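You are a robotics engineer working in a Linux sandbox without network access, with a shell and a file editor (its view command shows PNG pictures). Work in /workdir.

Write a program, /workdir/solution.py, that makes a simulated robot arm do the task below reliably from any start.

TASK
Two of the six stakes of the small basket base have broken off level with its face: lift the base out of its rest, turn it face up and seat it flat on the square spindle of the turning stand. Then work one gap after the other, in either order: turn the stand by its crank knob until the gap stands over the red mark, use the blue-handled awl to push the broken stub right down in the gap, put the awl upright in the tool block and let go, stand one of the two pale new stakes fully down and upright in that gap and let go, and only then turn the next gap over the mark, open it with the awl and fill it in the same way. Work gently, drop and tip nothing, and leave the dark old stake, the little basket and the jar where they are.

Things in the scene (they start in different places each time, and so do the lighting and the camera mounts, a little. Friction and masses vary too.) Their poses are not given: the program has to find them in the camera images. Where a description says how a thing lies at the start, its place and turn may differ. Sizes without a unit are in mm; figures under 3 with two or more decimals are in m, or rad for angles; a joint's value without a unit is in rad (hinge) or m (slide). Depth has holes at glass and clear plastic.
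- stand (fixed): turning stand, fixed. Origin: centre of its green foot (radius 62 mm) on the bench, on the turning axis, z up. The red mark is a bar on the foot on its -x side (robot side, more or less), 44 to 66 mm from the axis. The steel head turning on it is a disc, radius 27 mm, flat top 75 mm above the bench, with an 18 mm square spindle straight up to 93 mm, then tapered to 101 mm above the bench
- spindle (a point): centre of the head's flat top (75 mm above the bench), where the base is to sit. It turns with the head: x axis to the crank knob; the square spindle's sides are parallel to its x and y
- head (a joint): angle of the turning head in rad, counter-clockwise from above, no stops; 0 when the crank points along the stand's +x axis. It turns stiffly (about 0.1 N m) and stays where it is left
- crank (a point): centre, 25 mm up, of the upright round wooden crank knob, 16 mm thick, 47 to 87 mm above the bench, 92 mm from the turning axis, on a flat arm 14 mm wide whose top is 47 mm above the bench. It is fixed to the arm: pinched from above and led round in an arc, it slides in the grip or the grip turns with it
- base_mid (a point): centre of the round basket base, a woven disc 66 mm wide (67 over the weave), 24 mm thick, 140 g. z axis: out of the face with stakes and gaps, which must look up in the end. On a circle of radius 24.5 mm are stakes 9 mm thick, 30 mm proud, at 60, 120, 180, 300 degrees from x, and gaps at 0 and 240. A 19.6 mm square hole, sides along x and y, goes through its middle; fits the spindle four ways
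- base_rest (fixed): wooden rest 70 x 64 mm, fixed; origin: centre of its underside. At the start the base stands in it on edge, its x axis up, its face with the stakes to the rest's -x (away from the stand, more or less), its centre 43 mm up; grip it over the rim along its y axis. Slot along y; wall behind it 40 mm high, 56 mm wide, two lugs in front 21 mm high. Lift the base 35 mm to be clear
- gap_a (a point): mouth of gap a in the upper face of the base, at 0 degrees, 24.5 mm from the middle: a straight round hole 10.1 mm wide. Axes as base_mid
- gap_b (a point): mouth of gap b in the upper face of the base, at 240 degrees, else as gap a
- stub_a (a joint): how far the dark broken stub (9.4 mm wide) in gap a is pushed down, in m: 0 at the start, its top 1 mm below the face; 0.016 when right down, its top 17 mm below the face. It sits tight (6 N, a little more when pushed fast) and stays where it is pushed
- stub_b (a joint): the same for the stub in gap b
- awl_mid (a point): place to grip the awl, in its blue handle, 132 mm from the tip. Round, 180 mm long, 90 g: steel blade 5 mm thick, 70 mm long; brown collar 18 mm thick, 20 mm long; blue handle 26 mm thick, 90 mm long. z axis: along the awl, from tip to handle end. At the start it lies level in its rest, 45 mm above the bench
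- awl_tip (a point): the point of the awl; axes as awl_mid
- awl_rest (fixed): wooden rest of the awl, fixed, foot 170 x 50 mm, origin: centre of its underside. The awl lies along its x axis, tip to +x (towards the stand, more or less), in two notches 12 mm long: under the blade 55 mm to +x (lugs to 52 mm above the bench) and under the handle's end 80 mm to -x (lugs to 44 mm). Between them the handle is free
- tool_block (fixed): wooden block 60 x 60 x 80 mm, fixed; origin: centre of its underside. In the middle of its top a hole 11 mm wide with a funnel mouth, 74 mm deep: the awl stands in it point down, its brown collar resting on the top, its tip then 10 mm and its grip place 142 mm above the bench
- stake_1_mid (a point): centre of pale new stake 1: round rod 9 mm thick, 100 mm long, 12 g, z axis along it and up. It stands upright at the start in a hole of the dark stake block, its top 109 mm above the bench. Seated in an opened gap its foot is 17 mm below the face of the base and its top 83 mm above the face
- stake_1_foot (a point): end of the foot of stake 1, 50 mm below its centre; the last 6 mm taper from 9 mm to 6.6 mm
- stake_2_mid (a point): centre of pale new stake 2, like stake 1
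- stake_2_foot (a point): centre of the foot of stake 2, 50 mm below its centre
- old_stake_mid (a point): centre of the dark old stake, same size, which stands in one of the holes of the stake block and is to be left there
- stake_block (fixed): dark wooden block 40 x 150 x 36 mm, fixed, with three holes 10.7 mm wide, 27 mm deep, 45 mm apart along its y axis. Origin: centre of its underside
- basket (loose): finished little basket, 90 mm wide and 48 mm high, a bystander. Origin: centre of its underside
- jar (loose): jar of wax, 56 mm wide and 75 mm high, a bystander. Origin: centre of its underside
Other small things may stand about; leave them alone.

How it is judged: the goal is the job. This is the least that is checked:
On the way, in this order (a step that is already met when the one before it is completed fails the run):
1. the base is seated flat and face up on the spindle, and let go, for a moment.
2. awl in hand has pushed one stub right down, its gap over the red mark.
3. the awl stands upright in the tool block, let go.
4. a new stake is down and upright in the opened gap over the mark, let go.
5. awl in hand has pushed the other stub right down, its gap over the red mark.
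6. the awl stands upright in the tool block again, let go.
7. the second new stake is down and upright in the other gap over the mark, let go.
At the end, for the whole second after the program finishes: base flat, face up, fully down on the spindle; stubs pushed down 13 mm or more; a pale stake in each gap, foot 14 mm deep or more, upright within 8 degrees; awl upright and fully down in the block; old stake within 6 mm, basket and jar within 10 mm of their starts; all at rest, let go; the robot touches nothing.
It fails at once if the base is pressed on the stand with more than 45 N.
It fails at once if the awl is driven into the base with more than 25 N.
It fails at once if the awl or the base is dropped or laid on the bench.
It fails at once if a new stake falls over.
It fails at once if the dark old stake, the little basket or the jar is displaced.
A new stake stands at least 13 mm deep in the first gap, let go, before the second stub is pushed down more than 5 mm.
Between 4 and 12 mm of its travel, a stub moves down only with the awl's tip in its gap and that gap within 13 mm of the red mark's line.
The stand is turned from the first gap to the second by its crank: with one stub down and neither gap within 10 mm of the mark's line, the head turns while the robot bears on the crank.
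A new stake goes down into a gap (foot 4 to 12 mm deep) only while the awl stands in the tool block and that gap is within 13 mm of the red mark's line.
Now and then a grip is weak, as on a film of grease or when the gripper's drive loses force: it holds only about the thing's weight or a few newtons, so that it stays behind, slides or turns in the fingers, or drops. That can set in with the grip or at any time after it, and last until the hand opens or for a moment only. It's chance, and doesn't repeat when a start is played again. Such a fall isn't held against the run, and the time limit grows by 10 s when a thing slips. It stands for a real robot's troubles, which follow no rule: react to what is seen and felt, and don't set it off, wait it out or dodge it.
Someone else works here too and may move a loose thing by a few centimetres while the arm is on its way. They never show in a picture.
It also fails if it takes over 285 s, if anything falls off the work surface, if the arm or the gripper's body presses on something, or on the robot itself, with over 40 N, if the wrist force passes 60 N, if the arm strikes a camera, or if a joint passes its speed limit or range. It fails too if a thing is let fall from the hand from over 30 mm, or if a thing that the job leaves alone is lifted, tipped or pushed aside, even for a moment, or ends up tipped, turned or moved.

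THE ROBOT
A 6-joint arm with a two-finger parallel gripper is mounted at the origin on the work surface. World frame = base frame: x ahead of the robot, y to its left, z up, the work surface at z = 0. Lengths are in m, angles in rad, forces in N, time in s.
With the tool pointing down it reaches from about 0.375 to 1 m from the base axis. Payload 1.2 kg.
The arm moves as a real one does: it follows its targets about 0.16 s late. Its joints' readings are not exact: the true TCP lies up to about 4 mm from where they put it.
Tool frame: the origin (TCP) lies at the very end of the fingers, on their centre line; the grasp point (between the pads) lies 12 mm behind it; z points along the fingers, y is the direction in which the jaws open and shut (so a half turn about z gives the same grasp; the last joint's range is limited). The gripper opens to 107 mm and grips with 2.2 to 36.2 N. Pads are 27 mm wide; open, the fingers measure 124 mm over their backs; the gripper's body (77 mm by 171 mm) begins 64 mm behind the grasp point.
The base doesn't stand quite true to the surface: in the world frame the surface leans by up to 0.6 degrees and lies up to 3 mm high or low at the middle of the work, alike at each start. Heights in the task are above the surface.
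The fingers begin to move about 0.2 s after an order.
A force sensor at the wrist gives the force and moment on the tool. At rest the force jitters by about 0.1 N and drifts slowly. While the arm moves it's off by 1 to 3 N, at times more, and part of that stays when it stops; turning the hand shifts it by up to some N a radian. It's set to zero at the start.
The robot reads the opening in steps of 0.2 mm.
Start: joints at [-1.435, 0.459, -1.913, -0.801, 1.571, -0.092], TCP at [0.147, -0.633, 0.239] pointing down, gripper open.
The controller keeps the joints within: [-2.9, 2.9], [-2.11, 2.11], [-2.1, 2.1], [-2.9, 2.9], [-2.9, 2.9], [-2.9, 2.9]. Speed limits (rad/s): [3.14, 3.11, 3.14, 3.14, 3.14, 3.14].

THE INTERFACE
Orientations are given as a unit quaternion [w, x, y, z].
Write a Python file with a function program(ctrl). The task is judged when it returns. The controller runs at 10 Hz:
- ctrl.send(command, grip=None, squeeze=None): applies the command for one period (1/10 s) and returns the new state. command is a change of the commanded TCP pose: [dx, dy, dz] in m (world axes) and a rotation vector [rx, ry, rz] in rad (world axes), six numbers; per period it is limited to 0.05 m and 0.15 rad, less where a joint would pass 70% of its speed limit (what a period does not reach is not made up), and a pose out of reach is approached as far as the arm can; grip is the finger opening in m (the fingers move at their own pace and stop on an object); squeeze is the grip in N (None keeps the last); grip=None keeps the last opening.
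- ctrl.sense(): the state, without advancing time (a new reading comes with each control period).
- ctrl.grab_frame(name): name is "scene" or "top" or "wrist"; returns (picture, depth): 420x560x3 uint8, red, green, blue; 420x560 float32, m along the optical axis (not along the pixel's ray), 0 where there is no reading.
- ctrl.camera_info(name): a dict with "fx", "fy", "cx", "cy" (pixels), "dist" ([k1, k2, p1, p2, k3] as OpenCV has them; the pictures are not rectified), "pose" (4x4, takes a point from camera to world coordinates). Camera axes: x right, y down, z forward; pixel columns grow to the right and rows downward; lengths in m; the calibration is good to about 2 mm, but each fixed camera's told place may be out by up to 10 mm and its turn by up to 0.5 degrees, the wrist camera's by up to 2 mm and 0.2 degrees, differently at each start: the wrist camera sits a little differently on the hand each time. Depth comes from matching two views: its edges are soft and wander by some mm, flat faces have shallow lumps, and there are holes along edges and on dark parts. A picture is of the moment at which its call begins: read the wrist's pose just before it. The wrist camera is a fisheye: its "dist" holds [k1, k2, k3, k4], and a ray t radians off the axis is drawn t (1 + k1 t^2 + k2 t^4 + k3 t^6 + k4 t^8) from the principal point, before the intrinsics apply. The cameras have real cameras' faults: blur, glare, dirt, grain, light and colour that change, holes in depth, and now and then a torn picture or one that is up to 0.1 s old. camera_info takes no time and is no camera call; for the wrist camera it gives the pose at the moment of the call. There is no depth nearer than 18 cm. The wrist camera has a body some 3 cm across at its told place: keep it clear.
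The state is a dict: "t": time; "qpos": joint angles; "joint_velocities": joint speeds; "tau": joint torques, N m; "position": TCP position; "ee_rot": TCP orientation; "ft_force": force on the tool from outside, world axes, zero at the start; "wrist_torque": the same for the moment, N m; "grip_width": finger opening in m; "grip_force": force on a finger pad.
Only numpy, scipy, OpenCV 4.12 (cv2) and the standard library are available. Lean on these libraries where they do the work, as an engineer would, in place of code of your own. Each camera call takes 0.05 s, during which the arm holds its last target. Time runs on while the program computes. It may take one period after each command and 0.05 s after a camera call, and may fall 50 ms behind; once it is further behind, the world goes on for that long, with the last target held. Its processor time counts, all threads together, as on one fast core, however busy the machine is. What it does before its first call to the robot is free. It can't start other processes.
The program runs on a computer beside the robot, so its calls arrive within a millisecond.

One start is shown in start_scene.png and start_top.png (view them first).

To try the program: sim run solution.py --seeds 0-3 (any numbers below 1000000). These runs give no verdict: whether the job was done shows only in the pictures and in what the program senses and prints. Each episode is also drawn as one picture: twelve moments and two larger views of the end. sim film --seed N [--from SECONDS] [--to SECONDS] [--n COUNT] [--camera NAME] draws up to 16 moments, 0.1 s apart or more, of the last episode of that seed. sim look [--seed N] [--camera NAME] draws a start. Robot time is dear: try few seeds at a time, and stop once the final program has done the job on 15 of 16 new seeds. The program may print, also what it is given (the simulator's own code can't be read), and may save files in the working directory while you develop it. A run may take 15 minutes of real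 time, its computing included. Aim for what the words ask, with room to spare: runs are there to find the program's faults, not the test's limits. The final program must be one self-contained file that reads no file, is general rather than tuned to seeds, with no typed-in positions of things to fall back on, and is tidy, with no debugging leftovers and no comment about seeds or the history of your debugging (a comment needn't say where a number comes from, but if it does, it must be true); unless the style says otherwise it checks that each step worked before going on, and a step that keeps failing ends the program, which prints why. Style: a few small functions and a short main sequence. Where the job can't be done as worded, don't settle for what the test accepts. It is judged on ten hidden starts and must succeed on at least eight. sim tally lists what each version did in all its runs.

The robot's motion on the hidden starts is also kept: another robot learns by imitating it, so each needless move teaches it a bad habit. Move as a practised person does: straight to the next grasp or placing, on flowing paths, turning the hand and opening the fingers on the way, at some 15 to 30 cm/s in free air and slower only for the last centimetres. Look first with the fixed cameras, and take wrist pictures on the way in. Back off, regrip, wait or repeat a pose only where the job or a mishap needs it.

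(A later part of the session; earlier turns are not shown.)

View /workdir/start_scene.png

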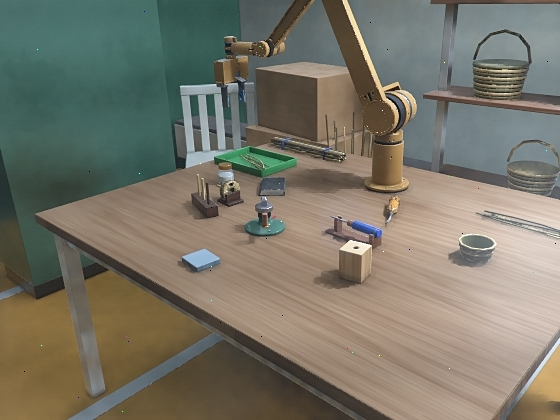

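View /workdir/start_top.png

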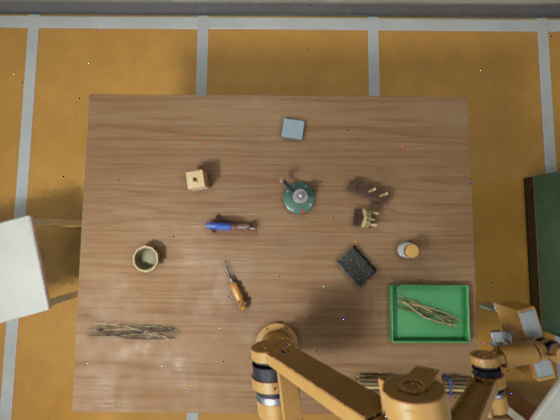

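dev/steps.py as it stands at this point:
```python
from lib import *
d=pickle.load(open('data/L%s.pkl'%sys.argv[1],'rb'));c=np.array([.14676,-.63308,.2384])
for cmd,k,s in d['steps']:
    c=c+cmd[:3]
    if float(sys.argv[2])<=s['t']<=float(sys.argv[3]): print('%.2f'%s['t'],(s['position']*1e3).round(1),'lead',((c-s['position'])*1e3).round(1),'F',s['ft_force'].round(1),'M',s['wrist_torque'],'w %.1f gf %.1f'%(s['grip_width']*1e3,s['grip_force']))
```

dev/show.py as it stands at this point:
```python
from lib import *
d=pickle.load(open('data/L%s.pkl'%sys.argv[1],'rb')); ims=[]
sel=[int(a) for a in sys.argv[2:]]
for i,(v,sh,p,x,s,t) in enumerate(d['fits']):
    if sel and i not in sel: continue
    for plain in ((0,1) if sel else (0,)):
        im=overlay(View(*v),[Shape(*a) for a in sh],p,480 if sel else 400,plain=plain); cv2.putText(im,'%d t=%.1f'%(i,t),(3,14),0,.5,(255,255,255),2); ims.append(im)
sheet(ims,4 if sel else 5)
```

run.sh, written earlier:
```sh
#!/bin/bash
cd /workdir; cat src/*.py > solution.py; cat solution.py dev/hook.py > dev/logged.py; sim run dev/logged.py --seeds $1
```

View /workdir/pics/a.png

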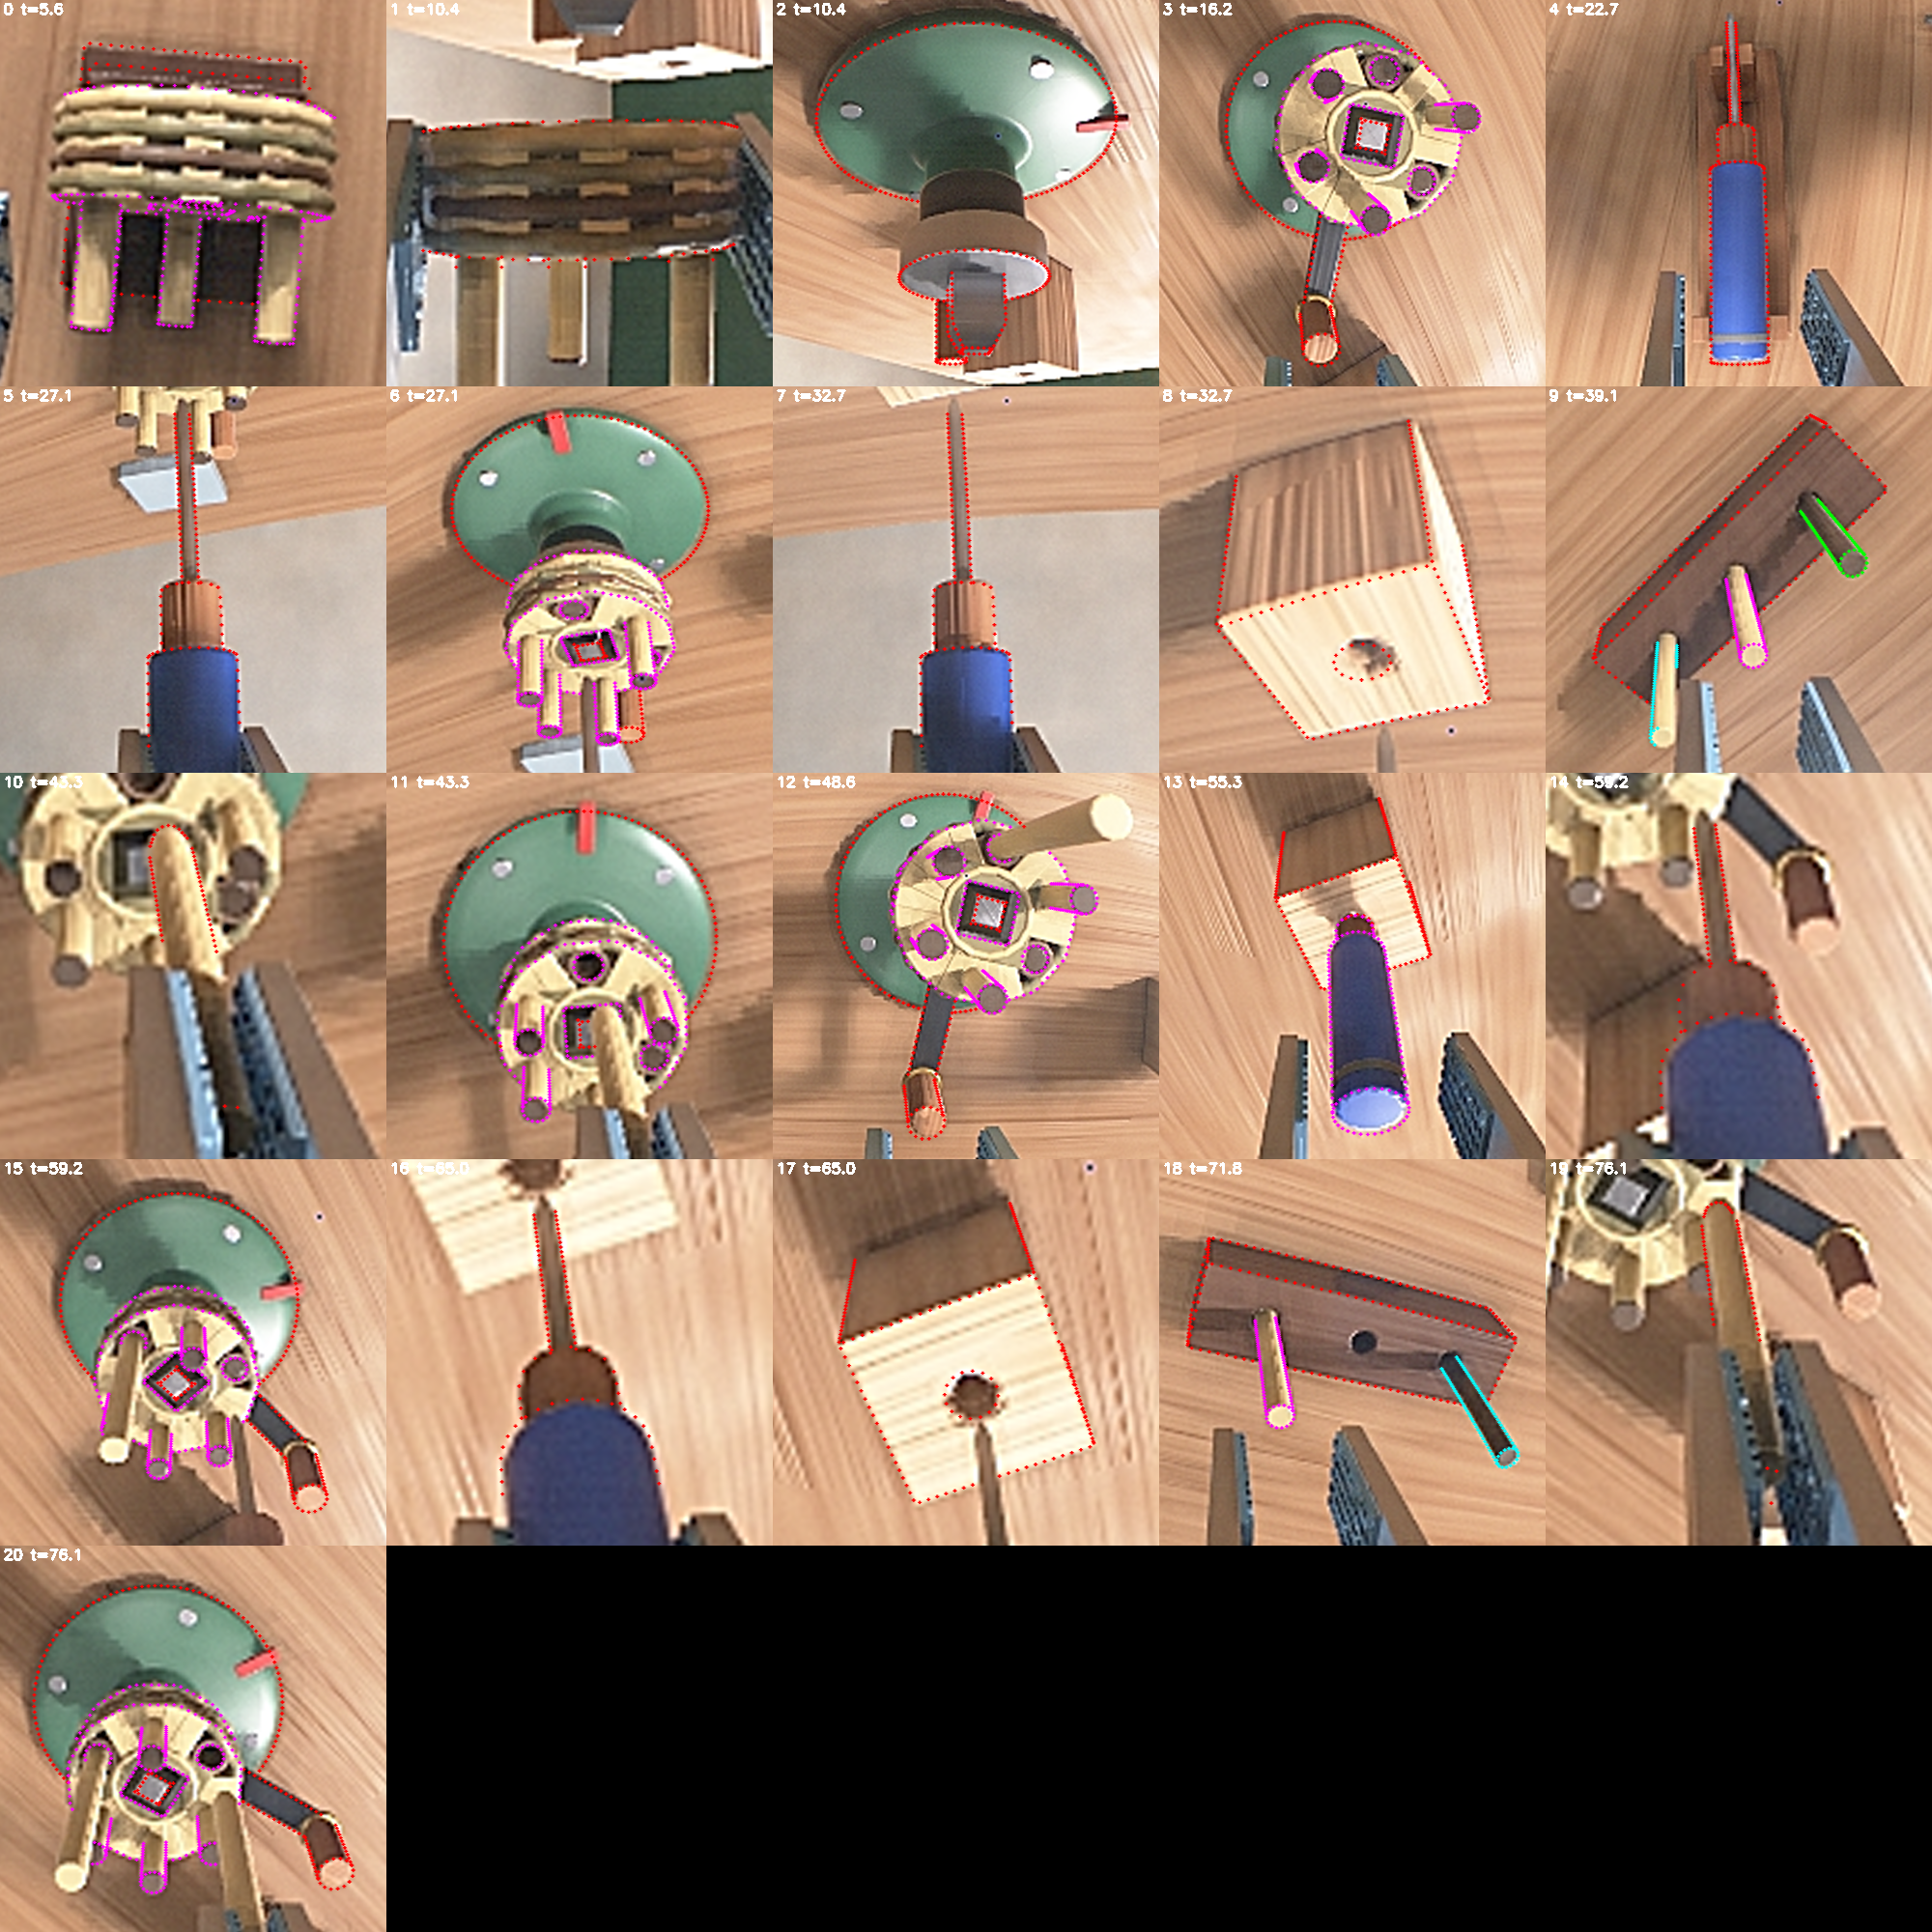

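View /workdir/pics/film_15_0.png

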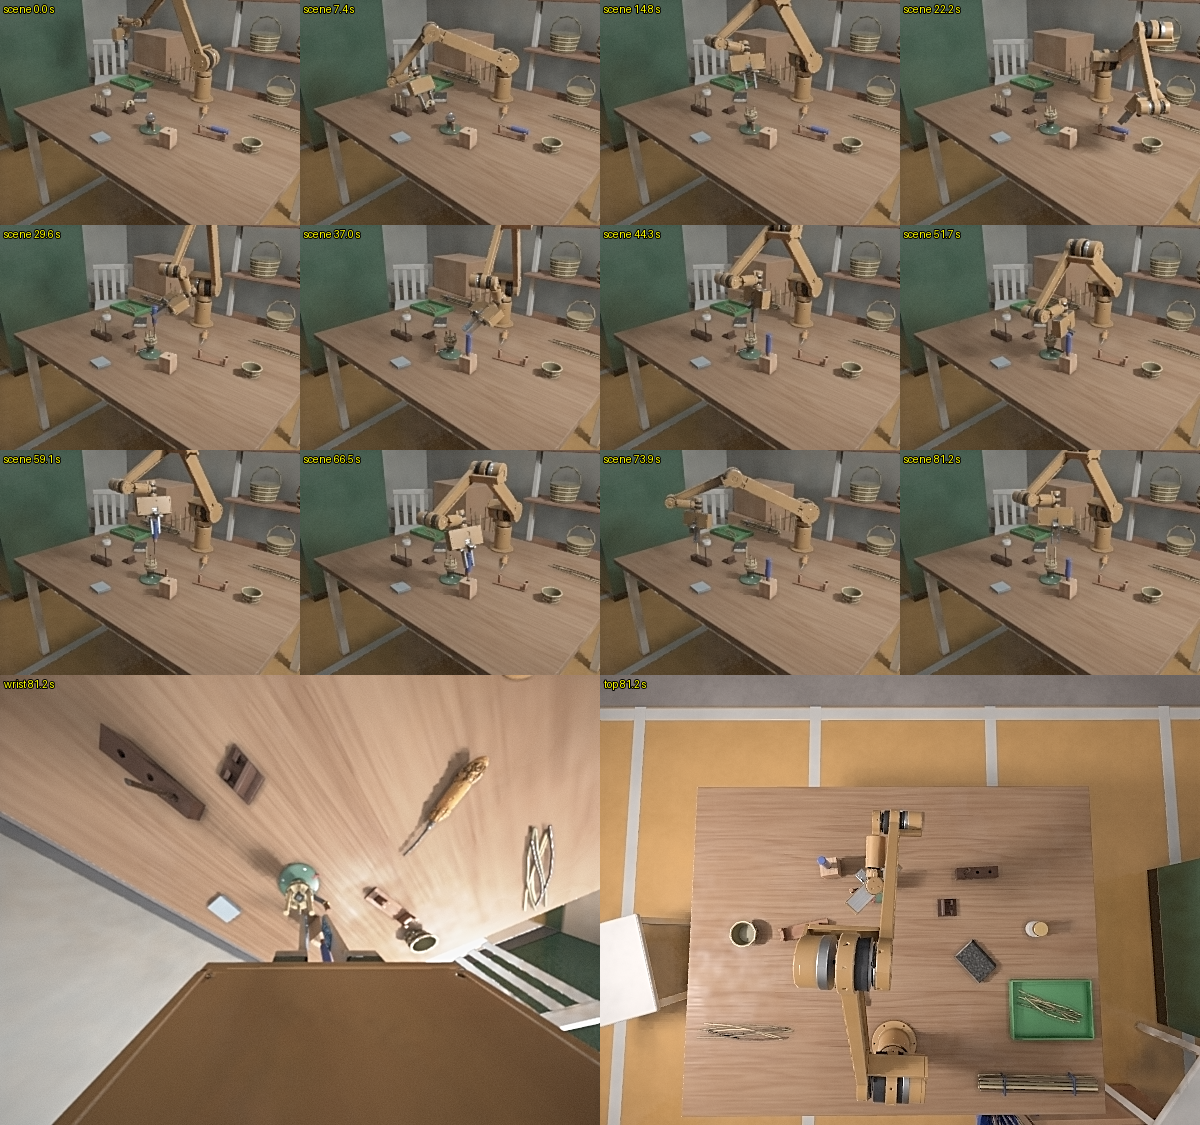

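```bash
cd /workdir; python3 dev/steps.py 722090 60.1 63.1 | cut -c1-110; echo;  python3 dev/steps.py 722090 72.6 74| cut -c1-110; echo; python3 dev/steps.py 722090 66.5 68| cut -c1-110; python3 dev/show.py 722090 10 19 14 20
```

View /workdir/pics/a.png

```text
60.16 [542.8  66.4 223. ] lead [-0.1  0.2 -6.6] F [ 1.6 -0.4 -0.6] M [-0.25  0.1  -0.  ] w 25.4 gf 30.0
60.26 [542.7  66.5 218.6] lead [-0.   0.2 -4.9] F [1.  0.3 0. ] M [-0.25  0.11 -0.  ] w 25.4 gf 30.0
60.36 [542.7  66.5 215.3] lead [ 0.   0.2 -3. ] F [ 1.2 -0.2 -0.1] M [-0.24  0.12 -0.01] w 25.4 gf 30.0
60.46 [542.7  66.5 213.4] lead [ 0.   0.2 -1. ] F [ 0.5  0.  -0. ] M [-0.25  0.12 -0.  ] w 25.4 gf 30.0
60.56 [542.7  66.5 212.7] lead [-0.   0.2 -1.8] F [ 0.6 -0.5 -0.5] M [-0.24  0.11 -0.02] w 25.4 gf 30.0
60.66 [542.8  66.5 211.8] lead [-0.1  0.2 -2.4] F [ 0.8 -0.5 -0.3] M [-0.25  0.11 -0.01] w 25.4 gf 30.0
60.76 [542.7  66.5 210.4] lead [-0.1  0.2 -2.5] F [ 0.9 -0.4 -0.1] M [-0.24  0.11 -0.  ] w 25.4 gf 30.0
60.86 [542.7  66.6 209. ] lead [-0.   0.1 -2.6] F [ 1.3 -0.6  4. ] M [-0.11 -0.11 -0.03] w 25.4 gf 30.0
60.96 [542.8  66.7 208.2] lead [-0.1  0.  -3.2] F [ 0.8 -0.7  6.5] M [ 0.03 -0.04 -0.01] w 25.4 gf 30.0
61.06 [542.7  66.7 206.8] lead [-0.1  0.  -2.8] F [ 0.3 -1.   5.7] M [ 0.   -0.07 -0.  ] w 25.4 gf 30.0
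61.16 [542.7  66.7 205.6] lead [-0.1  0.1 -2.7] F [ 0.5 -0.5  5.9] M [ 0.02 -0.06 -0.  ] w 25.4 gf 30.0
61.26 [542.7  66.7 204.4] lead [-0.1  0.1 -2.7] F [ 0.7 -0.5  5.7] M [ 0.02 -0.07 -0.01] w 25.4 gf 30.0
61.36 [542.7  66.7 203.3] lead [-0.1  0.1 -2.7] F [ 1.  -0.3  5.6] M [ 0.03 -0.06 -0.01] w 25.4 gf 30.0
61.46 [542.7  66.7 202.2] lead [-0.1  0.1 -2.7] F [ 0.3 -0.7  5.9] M [ 0.03 -0.06 -0.  ] w 25.4 gf 30.0
61.56 [542.7  66.7 201. ] lead [-0.1  0.1 -2.7] F [ 0.9 -0.6  5.5] M [ 0.03 -0.05  0.  ] w 25.4 gf 30.0
61.66 [542.7  66.7 199.9] lead [-0.1  0.1 -2.7] F [ 0.5 -0.4  5.6] M [ 0.03 -0.05 -0.01] w 25.4 gf 30.0
61.76 [542.7  66.7 198.8] lead [-0.1  0.1 -2.7] F [ 0.8 -0.2  5.6] M [ 0.03 -0.05 -0.01] w 25.4 gf 30.0
61.86 [542.7  66.7 197.6] lead [-0.1  0.1 -2.7] F [ 1.1 -0.3  5.9] M [ 0.05 -0.06 -0.01] w 25.4 gf 30.0
61.96 [542.6  66.7 196.5] lead [-0.1  0.1 -2.7] F [1.  0.1 5.7] M [ 0.05 -0.05 -0.  ] w 25.4 gf 30.0
62.06 [542.6  66.7 195.3] lead [-0.1  0.1 -2.7] F [ 0.6 -0.5  5.9] M [ 0.05 -0.07 -0.  ] w 25.4 gf 30.0
62.16 [542.6  66.7 194.2] lead [-0.1  0.1 -2.7] F [ 0.9 -0.6  5.9] M [ 0.05 -0.04 -0.  ] w 25.4 gf 30.0
62.26 [542.6  66.7 193.1] lead [-0.1  0.1 -2.7] F [ 0.5 -0.2  6. ] M [ 0.05 -0.04 -0.01] w 25.4 gf 30.0
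62.36 [542.6  66.8 192.3] lead [-0.1  0.  -3.1] F [ 1.1 -0.9 10.1] M [ 0.18 -0.21 -0.02] w 25.4 gf 30.0
62.46 [542.7  66.9 192. ] lead [-0.2 -0.1 -3.4] F [ 0.8 -1.  13.4] M [ 0.32 -0.3  -0.02] w 25.4 gf 30.0
62.56 [542.7  67.  191.7] lead [-0.2 -0.2 -3.3] F [ 0.7 -1.1 15.2] M [ 0.4  -0.33 -0.01] w 25.4 gf 30.0
62.66 [542.7  67.  191.6] lead [-0.2 -0.2 -0.4] F [ 0.4 -1.  14.7] M [ 0.38 -0.3  -0.03] w 25.4 gf 30.0
62.76 [542.6  66.9 191.8] lead [-0.1 -0.2  5.1] F [ 0.8 -0.9  8.6] M [ 0.12 -0.24 -0.04] w 25.4 gf 30.0
62.86 [542.3  66.5 193.5] lead [ 0.3  0.2 11.8] F [ 0.6 -0.4 -0.8] M [-0.25  0.12 -0.01] w 25.4 gf 30.0
62.96 [542.1  66.6 200.2] lead [ 0.6  0.1 16.4] F [ 0.6  0.3 -0.7] M [-0.26  0.12  0.01] w 25.4 gf 30.0
63.06 [542.5  66.5 210.7] lead [ 0.3  0.  17.1] F [-0.8  0.7  0.4] M [-0.25  0.11 -0.01] w 25.4 gf 30.0

72.66 [ 613.8 -348.3   84.1] lead [ 0.2  0.1 -8.6] F [ 0.3 -0.4  0.3] M [-0.06  0.11  0.01] w 26.1 gf 0.0
72.76 [ 613.8 -348.3   78.2] lead [ 0.2  0.  -5.1] F [ 1.2 -1.4 -0.2] M [-0.07  0.1  -0.  ] w 26.1 gf 0.0
72.86 [ 613.9 -348.3   74.7] lead [ 0.1  0.1 -1.7] F [ 1.  -0.9  0.4] M [-0.06  0.09  0.  ] w 26.1 gf 0.0
72.96 [ 614.  -348.3   73.6] lead [ 0.   0.1 -0.6] F [ 0.9 -1.2  0.1] M [-0.06  0.1   0.01] w 26.1 gf 0.0
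73.06 [ 614.  -348.4   73.5] lead [-0.1  0.2 -0.5] F [ 1.  -1.1  0.5] M [-0.06  0.09 -0.  ] w 13.1 gf 0.0
73.16 [ 614.1 -348.4   73.5] lead [-0.1  0.2 -0.4] F [ 0.9 -0.8  0.8] M [-0.07  0.08  0.01] w 7.6 gf 15.0
73.26 [ 614.1 -348.4   73.5] lead [-0.1  0.2 -0.4] F [ 1.1 -1.1  0.7] M [-0.07  0.08  0.01] w 7.6 gf 15.0
73.36 [ 614.1 -348.4   73.5] lead [-0.1  0.2  2.5] F [ 1.  -1.   0.5] M [-0.07  0.08 -0.  ] w 7.6 gf 15.0
73.46 [ 613.8 -348.2   74. ] lead [ 0.3 -0.1  7.9] F [ 1.2 -1.9 -0.1] M [-0.14  0.04 -0.01] w 7.6 gf 15.0
73.56 [ 613.6 -348.1   78. ] lead [ 0.5 -0.2 12.7] F [ 0.8 -1.8 -0.3] M [-0.2   0.04 -0.01] w 7.6 gf 15.0
73.66 [ 613.7 -348.1   86.1] lead [-0.1  0.7 16.2] F [ 1.1 -1.   1. ] M [-0.12  0.07 -0.01] w 8.2 gf 1.1
73.76 [ 613.6 -347.7   96.6] lead [-3.8  6.7 16.9] F [ 1.1 -1.7 -0. ] M [-0.36  0.03 -0.03] w 7.8 gf 15.0
73.86 [ 611.  -343.7  107.5] lead [-8.4 14.7 16.2] F [ 2.9 -1.7 -0.6] M [-0.13 -0.01 -0.02] w 7.6 gf 15.0
73.96 [ 605.2 -333.8  118. ] lead [-13.2  22.5  14.7] F [ 1.1 -1.6  0.4] M [-0.11  0.07 -0.01] w 7.6 gf 15.0

66.51 [626.3 229.5 149.9] lead [-0.2  0.4 -8.5] F [ 0.3 -0.4 -0.3] M [-0.27  0.05 -0.  ] w 25.4 gf 30.0
66.61 [626.3 229.4 144.3] lead [-0.2  0.5 -8.6] F [1. 0. 0.] M [-0.26  0.05  0.  ] w 25.4 gf 30.0
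66.71 [626.2 229.4 138.6] lead [-0.2  0.5 -7.2] F [ 0.7 -0.6  0.6] M [-0.27  0.04 -0.  ] w 25.4 gf 30.0
66.81 [626.1 229.6 133.8] lead [-0.1  0.4 -5.2] F [ 0.9  0.3 -0.5] M [-0.27  0.05 -0.  ] w 25.4 gf 30.0
66.91 [626.  229.7 130.3] lead [-0.   0.3 -3.1] F [ 0.5  0.8 -0.2] M [-0.25  0.05 -0.  ] w 25.4 gf 30.0
67.01 [626.  229.8 128.3] lead [ 0.   0.2 -1.1] F [ 0.5 -0.2 -0.1] M [-0.27  0.05  0.  ] w 25.4 gf 30.0
67.11 [626.  229.8 127.5] lead [-0.   0.1 -1.5] F [ 0.8 -0.  -0.3] M [-0.25  0.05 -0.  ] w 25.4 gf 30.0
67.21 [626.1 229.9 126.9] lead [-0.1  0.1 -2.1] F [ 0.7  0.1 -0. ] M [-0.26  0.05 -0.  ] w 25.4 gf 30.0
67.31 [626.1 229.9 125.7] lead [-0.1  0.1 -2.1] F [ 0.5 -0.4  0.1] M [-0.26  0.04 -0.01] w 25.4 gf 30.0
67.41 [626.  229.9 124.4] lead [-0.   0.1 -2. ] F [ 0.3 -0.   0.1] M [-0.26  0.03 -0.01] w 25.4 gf 30.0
67.51 [626.  229.9 123.1] lead [-0.   0.1 -1.9] F [ 0.4 -0.2 -0.6] M [-0.27  0.05 -0.  ] w 25.4 gf 30.0
67.61 [626.  229.9 122.2] lead [-0.   0.1 -2.2] F [ 1.3 -1.   6.1] M [-0.06 -0.27 -0.08] w 25.4 gf 30.0
67.71 [626.  230.  122.1] lead [-0.   0.  -1.7] F [ 0.8 -0.9  7.2] M [-0.02 -0.14 -0.03] w 25.4 gf 30.0
67.81 [626.  230.  122.1] lead [-0.1  0.  -1.7] F [ 0.8 -1.3  7.3] M [-0.01 -0.09 -0.03] w 25.4 gf 30.0
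67.91 [626.  230.  122.1] lead [-0.1 -0.  -1.7] F [ 0.4 -1.   7.5] M [-0.01 -0.09 -0.03] w 25.4 gf 30.0
```

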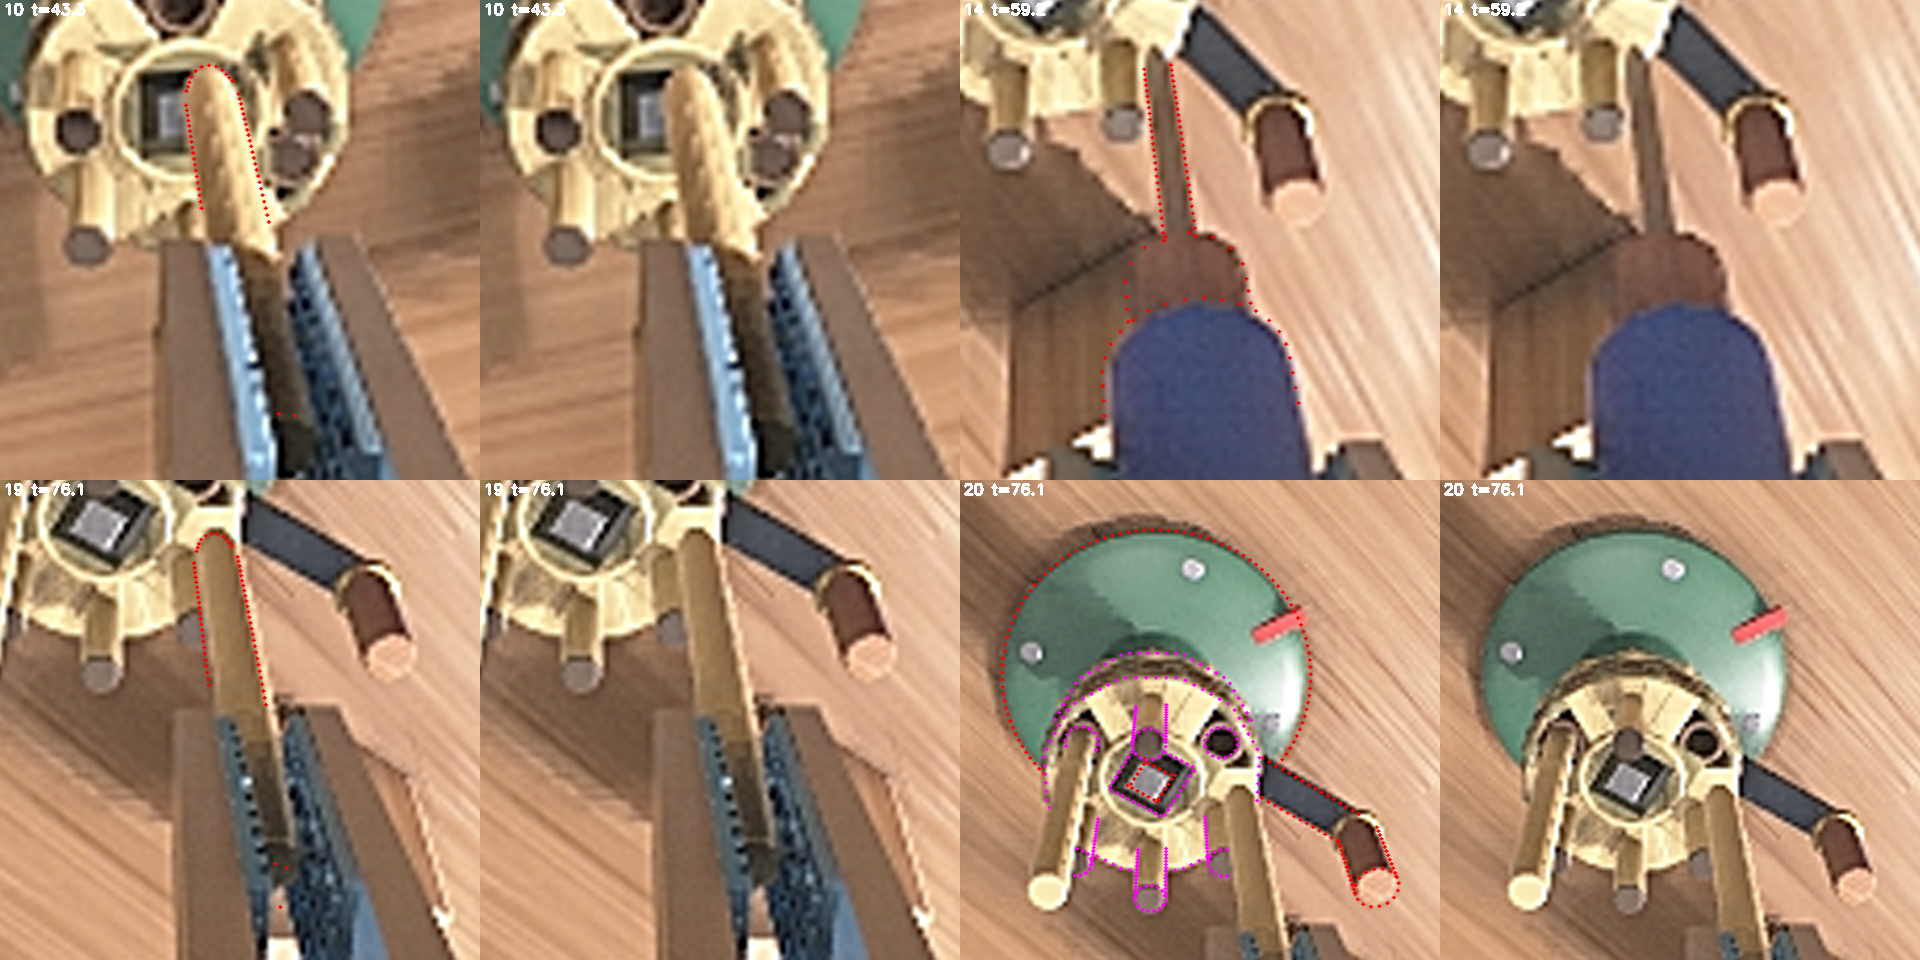

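```bash
cd /workdir; cat >> dev/hook.py <<'E'
_prog2=program
def program(ctrl):
    _prog2(ctrl)
    S=_L['steps']; sq=0; g=1; n=0; out=[]
    for cmd,k,s in S:
        if k.get('squeeze'): sq=k['squeeze']
        if k.get('grip') is not None:
            if k['grip']!=g: n=0
            g=k['grip']
        n+=1
        if g==0 and n>5 and s['grip_force']<.7*sq: out.append('%.1f:%.1fN/%.1f'%(s['t'],s['grip_force'],s['grip_width']*1e3))
    print('weak',len(out),*out[:12])
E
time dev/run.sh 1-4 | cut -c1-150
```

```text
seed 1: ran (79.1 s, 0.75 s of it while the program computed)
  peaks (forces smoothed over 0.04 s; joint_speed as a share of its limit): {'wrist_N': 16.37, 'joint_speed': 0.45}
  printed:
      5.4 see_base_in_rest [  2.   -11.59  -0.02 -24.26   0.06  -0.04  -4.39   0.53   0.21] [0.35 0.77]
      10.3 see_held [ 0.15 -0.48  0.11 -8.94  0.06 -0.11 -0.29] [0.68]
      10.3 see_stand [  0.8   -0.52  -0.3  -37.78   0.     0.     0.  ] [0.62 0.  ]
    seat (np.float64(0.02693165037033209), np.float64(17.45650852551901)) [0.71 0.39 0.04]
      16.4 see_stand [  1.97  -2.21  -0.07 -10.09   0.09   0.01   8.36] [0.38 0.77]
      22.6 see_awl_lying [  5.77  -3.17  -0.03 -21.12] [0.67]
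      26.8 see_held [-0.02 -0.29  0.04 -1.61  0.6  -1.09  0.  ] [0.72]
      26.8 see_stand [ -1.49   2.46  -0.03 -11.73  -0.1    0.05   0.02] [0.46 0.81 0.  ]
    push (np.float64(0.020440545400673756), np.float64(14.498765293788006)) [  0.21   0.35 -17.4 ]
      32.2 see_held [ 0.02 -0.01  0.03 -0.78 -0.3   0.45 -0.05] [0.8]
      32.2 see_block [-0.88 -3.22 -0.11 54.51] [0.77 0.  ]
    block (np.float64(0.004782390405208178), np.float64(11.037498815553477)) [0.31 0.2  1.33]
      38.1 see_stake [  2.56  -0.96  -0.04 -22.6    0.34  -0.05] [0.46 0.52 0.58 0.86]
      41.6 see_held [-0.03 -0.02 -0.01 -0.78  0.23 -0.02  0.02] [0.65]
      41.6 see_stand [ 1.47 -3.14 -0.06 -8.23 -0.11  0.01 -6.26] [0.34 0.76 0.  ]
    stake (np.float64(0.020487695042749905), np.float64(13.819362875954278)) [ -0.24  -0.08 -17.33]
      47.0 see_stand [-1.63  1.91  0.03 -5.95  0.03  0.07 14.57] [0.47 0.65 0.  ]
      54.0 see_awl_standing [  1.84  -4.11  -0.13 -13.89   1.05  -0.02   0.52  -0.78] [0.65 0.73]
      57.9 see_held [ 0.01 -0.31  0.    0.01  0.59 -0.1  -0.01] [0.64]
      57.9 see_stand [  2.18  -3.08  -0.04 -22.71  -0.04   0.01  -5.48] [0.58 0.65 0.   0.  ]
    push (np.float64(0.021824347553776588), np.float64(14.079296285141673)) [ -0.12  -0.16 -18.69]
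      63.5 see_held [ 0.01  0.2   0.01  1.34 -0.91  0.15 -0.02] [0.89]
      63.5 see_block [  0.57   0.14  -0.08 -11.84] [0.73 0.  ]
    block (np.float64(0.0061872680848355085), np.float64(8.727827795042773)) [-0.01 -0.13 -0.1 ]
      70.0 see_stake [-1.71 -1.59 -0.05 -6.53  2.62 -0.4 ] [0.54 0.72 0.66]
      73.7 see_held [-0.05 -0.83  0.01 -1.64 -1.15 -0.04 -0.01] [0.75]
      73.7 see_stand [-0.19  0.01 -0.08  4.69  0.02  0.05  2.01] [0.52 0.73 0.   0.  ]
    stake (np.float64(0.02039881672749889), np.float64(12.844578402426952)) [ -0.31  -0.03 -17.3 ]
    LOG 483277
    weak 0
seed 2: ran (83.09 s, 0.64 s of it while the program computed)
  peaks (forces smoothed over 0.04 s; joint_speed as a share of its limit): {'wrist_N': 16.1, 'joint_speed': 0.52}
  printed:
      5.2 see_base_in_rest [-11.71  -0.64  -0.13  38.53   0.11  -0.62  -2.08   3.68  -2.8 ] [0.56 0.66]
      9.3 see_held [ 0.16  1.38  0.03 -5.64 -0.13  0.56 -0.24] [0.74]
      9.3 see_stand [ -1.17   0.39   0.11 -41.48   0.     0.     0.  ] [0.56 0.  ]
    seat (np.float64(0.026571216949844607), np.float64(15.357335652371953)) [ 0.5  -3.8   0.21]
      15.4 see_stand [-3.3  -3.28  0.01 28.37 -0.02 -0.01  0.27] [0.54 0.8 ]
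      23.0 see_awl_lying [ -0.18  -5.95  -0.03 -40.01] [0.54]
      27.4 see_held [-0.15  1.54 -0.04 -1.83 -1.16  1.15  0.2 ] [0.79]
      27.4 see_stand [  2.67   8.59   0.04   1.07   0.04   0.13 -12.12] [0.56 0.79 0.  ]
    push (np.float64(0.0212102770256804), np.float64(16.57214377409773)) [  0.89   0.38 -18.11]
      33.5 see_held [-0.1  -0.06 -0.   -0.99 -1.04  1.04  0.12] [0.82]
      33.5 see_block [-3.85  0.18 -0.02 23.65] [0.79 0.  ]
    block (np.float64(0.005290322989208722), np.float64(12.997822854249423)) [0.2  0.25 0.84]
      40.0 see_stake [  0.57   4.19   0.18 -17.31   1.93   0.16] [0.81 0.86 0.77 0.68]
      43.7 see_held [ 0.07  1.26  0.    3.03 -0.05 -0.01 -0.03] [0.79]
      43.7 see_stand [ 0.27 -1.91  0.02 -7.37 -0.01 -0.09  3.96] [0.55 0.78 0.  ]
    stake (np.float64(0.020333125301396585), np.float64(16.116688987127272)) [ -0.18   0.04 -17.18]
      49.4 see_stand [ 0.23 -4.57 -0.03  8.87 -0.01 -0.01 -4.23] [0.6  0.59 0.  ]
      56.5 see_awl_standing [-0.32 -1.75 -0.13 -1.14 -0.4   0.09  0.05 -2.18] [0.74 0.67]
      61.0 see_held [-0.05  0.81 -0.02 -0.82 -0.75  0.13  0.04] [0.67]
      61.0 see_stand [-3.2   4.28  0.1  10.1  -0.05  0.14 -7.83] [0.57 0.8  0.   0.  ]
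    push (np.float64(0.02154941519132065), np.float64(13.975765500724702)) [ -0.15   0.03 -18.41]
      67.2 see_held [-0.11  0.21 -0.03 -2.58 -0.77  0.14  0.07] [0.77]
      67.2 see_block [ 0.87  0.27 -0.02 -3.28] [0.74 0.  ]
    block (np.float64(0.0059707075307207196), np.float64(8.147297769926842)) [ 0.01 -0.12  0.12]
      73.9 see_stake [ 0.16  0.63  0.02 -1.82  0.99 -0.2 ] [0.74 0.84 0.86]
      77.6 see_held [-0.04  0.18 -0.01 -0.37 -0.86  0.15  0.03] [0.76]
      77.6 see_stand [  0.89   0.06   0.05   1.24  -0.05   0.03 -11.19] [0.61 0.76 0.   0.  ]
    stake (np.float64(0.02002788708420901), np.float64(13.463342167373067)) [ -0.19   0.08 -16.9 ]
    LOG 980423
    weak 0
seed 3: ran (81.68 s, 0.73 s of it while the program computed)
  peaks (forces smoothed over 0.04 s; joint_speed as a share of its limit): {'wrist_N': 16.14, 'joint_speed': 0.41}
  printed:
      5.7 see_base_in_rest [ -3.03  12.16  -0.13 -49.84   0.33  -0.13   2.44  -2.91  -0.63] [0.49 0.65]
      10.0 see_held [-0.04  1.24  0.02  1.44 -0.41  0.28  0.02] [0.67]
      10.0 see_stand [  1.01  -7.12   0.02 -27.62   0.     0.     0.  ] [0.45 0.  ]
    seat (np.float64(0.027409307776253982), np.float64(17.437197143803765)) [ 0.64 -1.91 -0.48]
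      15.9 see_stand [ -0.79  -1.24  -0.07 -13.88   0.09  -0.09  13.7 ] [0.46 0.8 ]
      22.2 see_awl_lying [  3.25  -9.52   0.01 -33.64] [0.48]
      26.6 see_held [ 0.08  1.04  0.06 -1.07 -0.13  0.14 -0.15] [0.79]
      26.6 see_stand [  1.44   1.92  -0.12 -10.74   0.1    0.09  -3.25] [0.49 0.79 0.  ]
    push (np.float64(0.02022307041881802), np.float64(14.80530118854177)) [  0.41  -0.75 -17.21]
      32.3 see_held [ 0.01  0.09  0.05 -1.59  0.37 -0.7  -0.05] [0.78]
      32.3 see_block [-2.03 -6.65  0.23 29.03] [0.82 0.  ]
    block (np.float64(0.0051800570747608295), np.float64(10.547159727746122)) [ 0.28 -0.32  0.86]
      38.9 see_stake [ -2.34  -0.33  -0.09 -40.96   0.1    1.73] [0.56 0.79 0.87 0.66]
      42.9 see_held [ 0.03  1.14 -0.    0.58 -0.11  0.02  0.  ] [0.83]
      42.9 see_stand [-1.38 -0.96 -0.03 -7.99  0.03 -0.04 11.57] [0.46 0.75 0.  ]
    stake (np.float64(0.020617881602688307), np.float64(14.890061807734845)) [ -0.3   -0.18 -17.53]
      48.5 see_stand [-0.09  1.59 -0.14 -0.61  0.03  0.05 -9.93] [0.5  0.75 0.  ]
      55.5 see_awl_standing [ -1.73  -0.9   -0.05 -21.32   0.05   1.51  -2.94   1.77] [0.76 0.72]
      59.6 see_held [ 0.    0.85  0.01  0.29 -0.33  0.1  -0.02] [0.81]
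      59.6 see_stand [ -2.25  -0.47  -0.14 -38.79  -0.08  -0.01 -19.39] [0.58 0.79 0.   0.  ]
    push (np.float64(0.02193027271301366), np.float64(15.525590222132786)) [  0.09   0.25 -18.85]
      65.4 see_held [ 0.01  0.02  0.02 -0.47  0.79 -0.32 -0.03] [0.83]
      65.4 see_block [0.26 0.16 0.01 5.46] [0.76 0.  ]
    block (np.float64(0.006338472243410818), np.float64(7.584506600623545)) [ 0.09 -0.06 -0.25]
      72.0 see_stake [ 0.33  1.32 -0.1  -0.29  0.25  1.12] [0.73 0.82 0.58]
      76.2 see_held [-0.07  0.4  -0.02 -2.26 -0.09  0.02  0.03] [0.9]
      76.2 see_stand [ 0.54 -0.59 -0.11  1.88 -0.06  0.01  8.36] [0.56 0.82 0.   0.  ]
    stake (np.float64(0.02074872482195536), np.float64(14.338174457182804)) [ -0.29  -0.09 -17.64]
    LOG 236841
    weak 0
seed 4: ran (10.17 s, 0.62 s of it while the program computed)
  peaks (forces smoothed over 0.04 s; joint_speed as a share of its limit): {'wrist_N': 3.73, 'joint_speed': 0.34}
  printed:
      3.6 see_base_in_rest [ 2.45  3.01  0.07 -8.72 -0.14  0.2   1.14 -4.44 -0.73] [0.44 0.74]
      8.7 see_held [ 0.01  0.99 -0.06  7.52 -1.17 -0.92  0.08] [0.77]
      8.7 see_stand [0. 0. 0. 0. 0. 0. 0.] [0. 0.]
    Stopped: the wrist camera does not show the stand where it should be
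    LOG 671483
    weak 0
seed 1 drawn, picture: /workdir/pics/film_19_1.png
seed 2 drawn, picture: /workdir/pics/film_19_2.png
seed 3 drawn, picture: /workdir/pics/film_19_3.png
seed 4 drawn, picture: /workdir/pics/film_19_4.png
4 run

real	1m15.025s
user	0m0.025s
sys	0m0.008s
```

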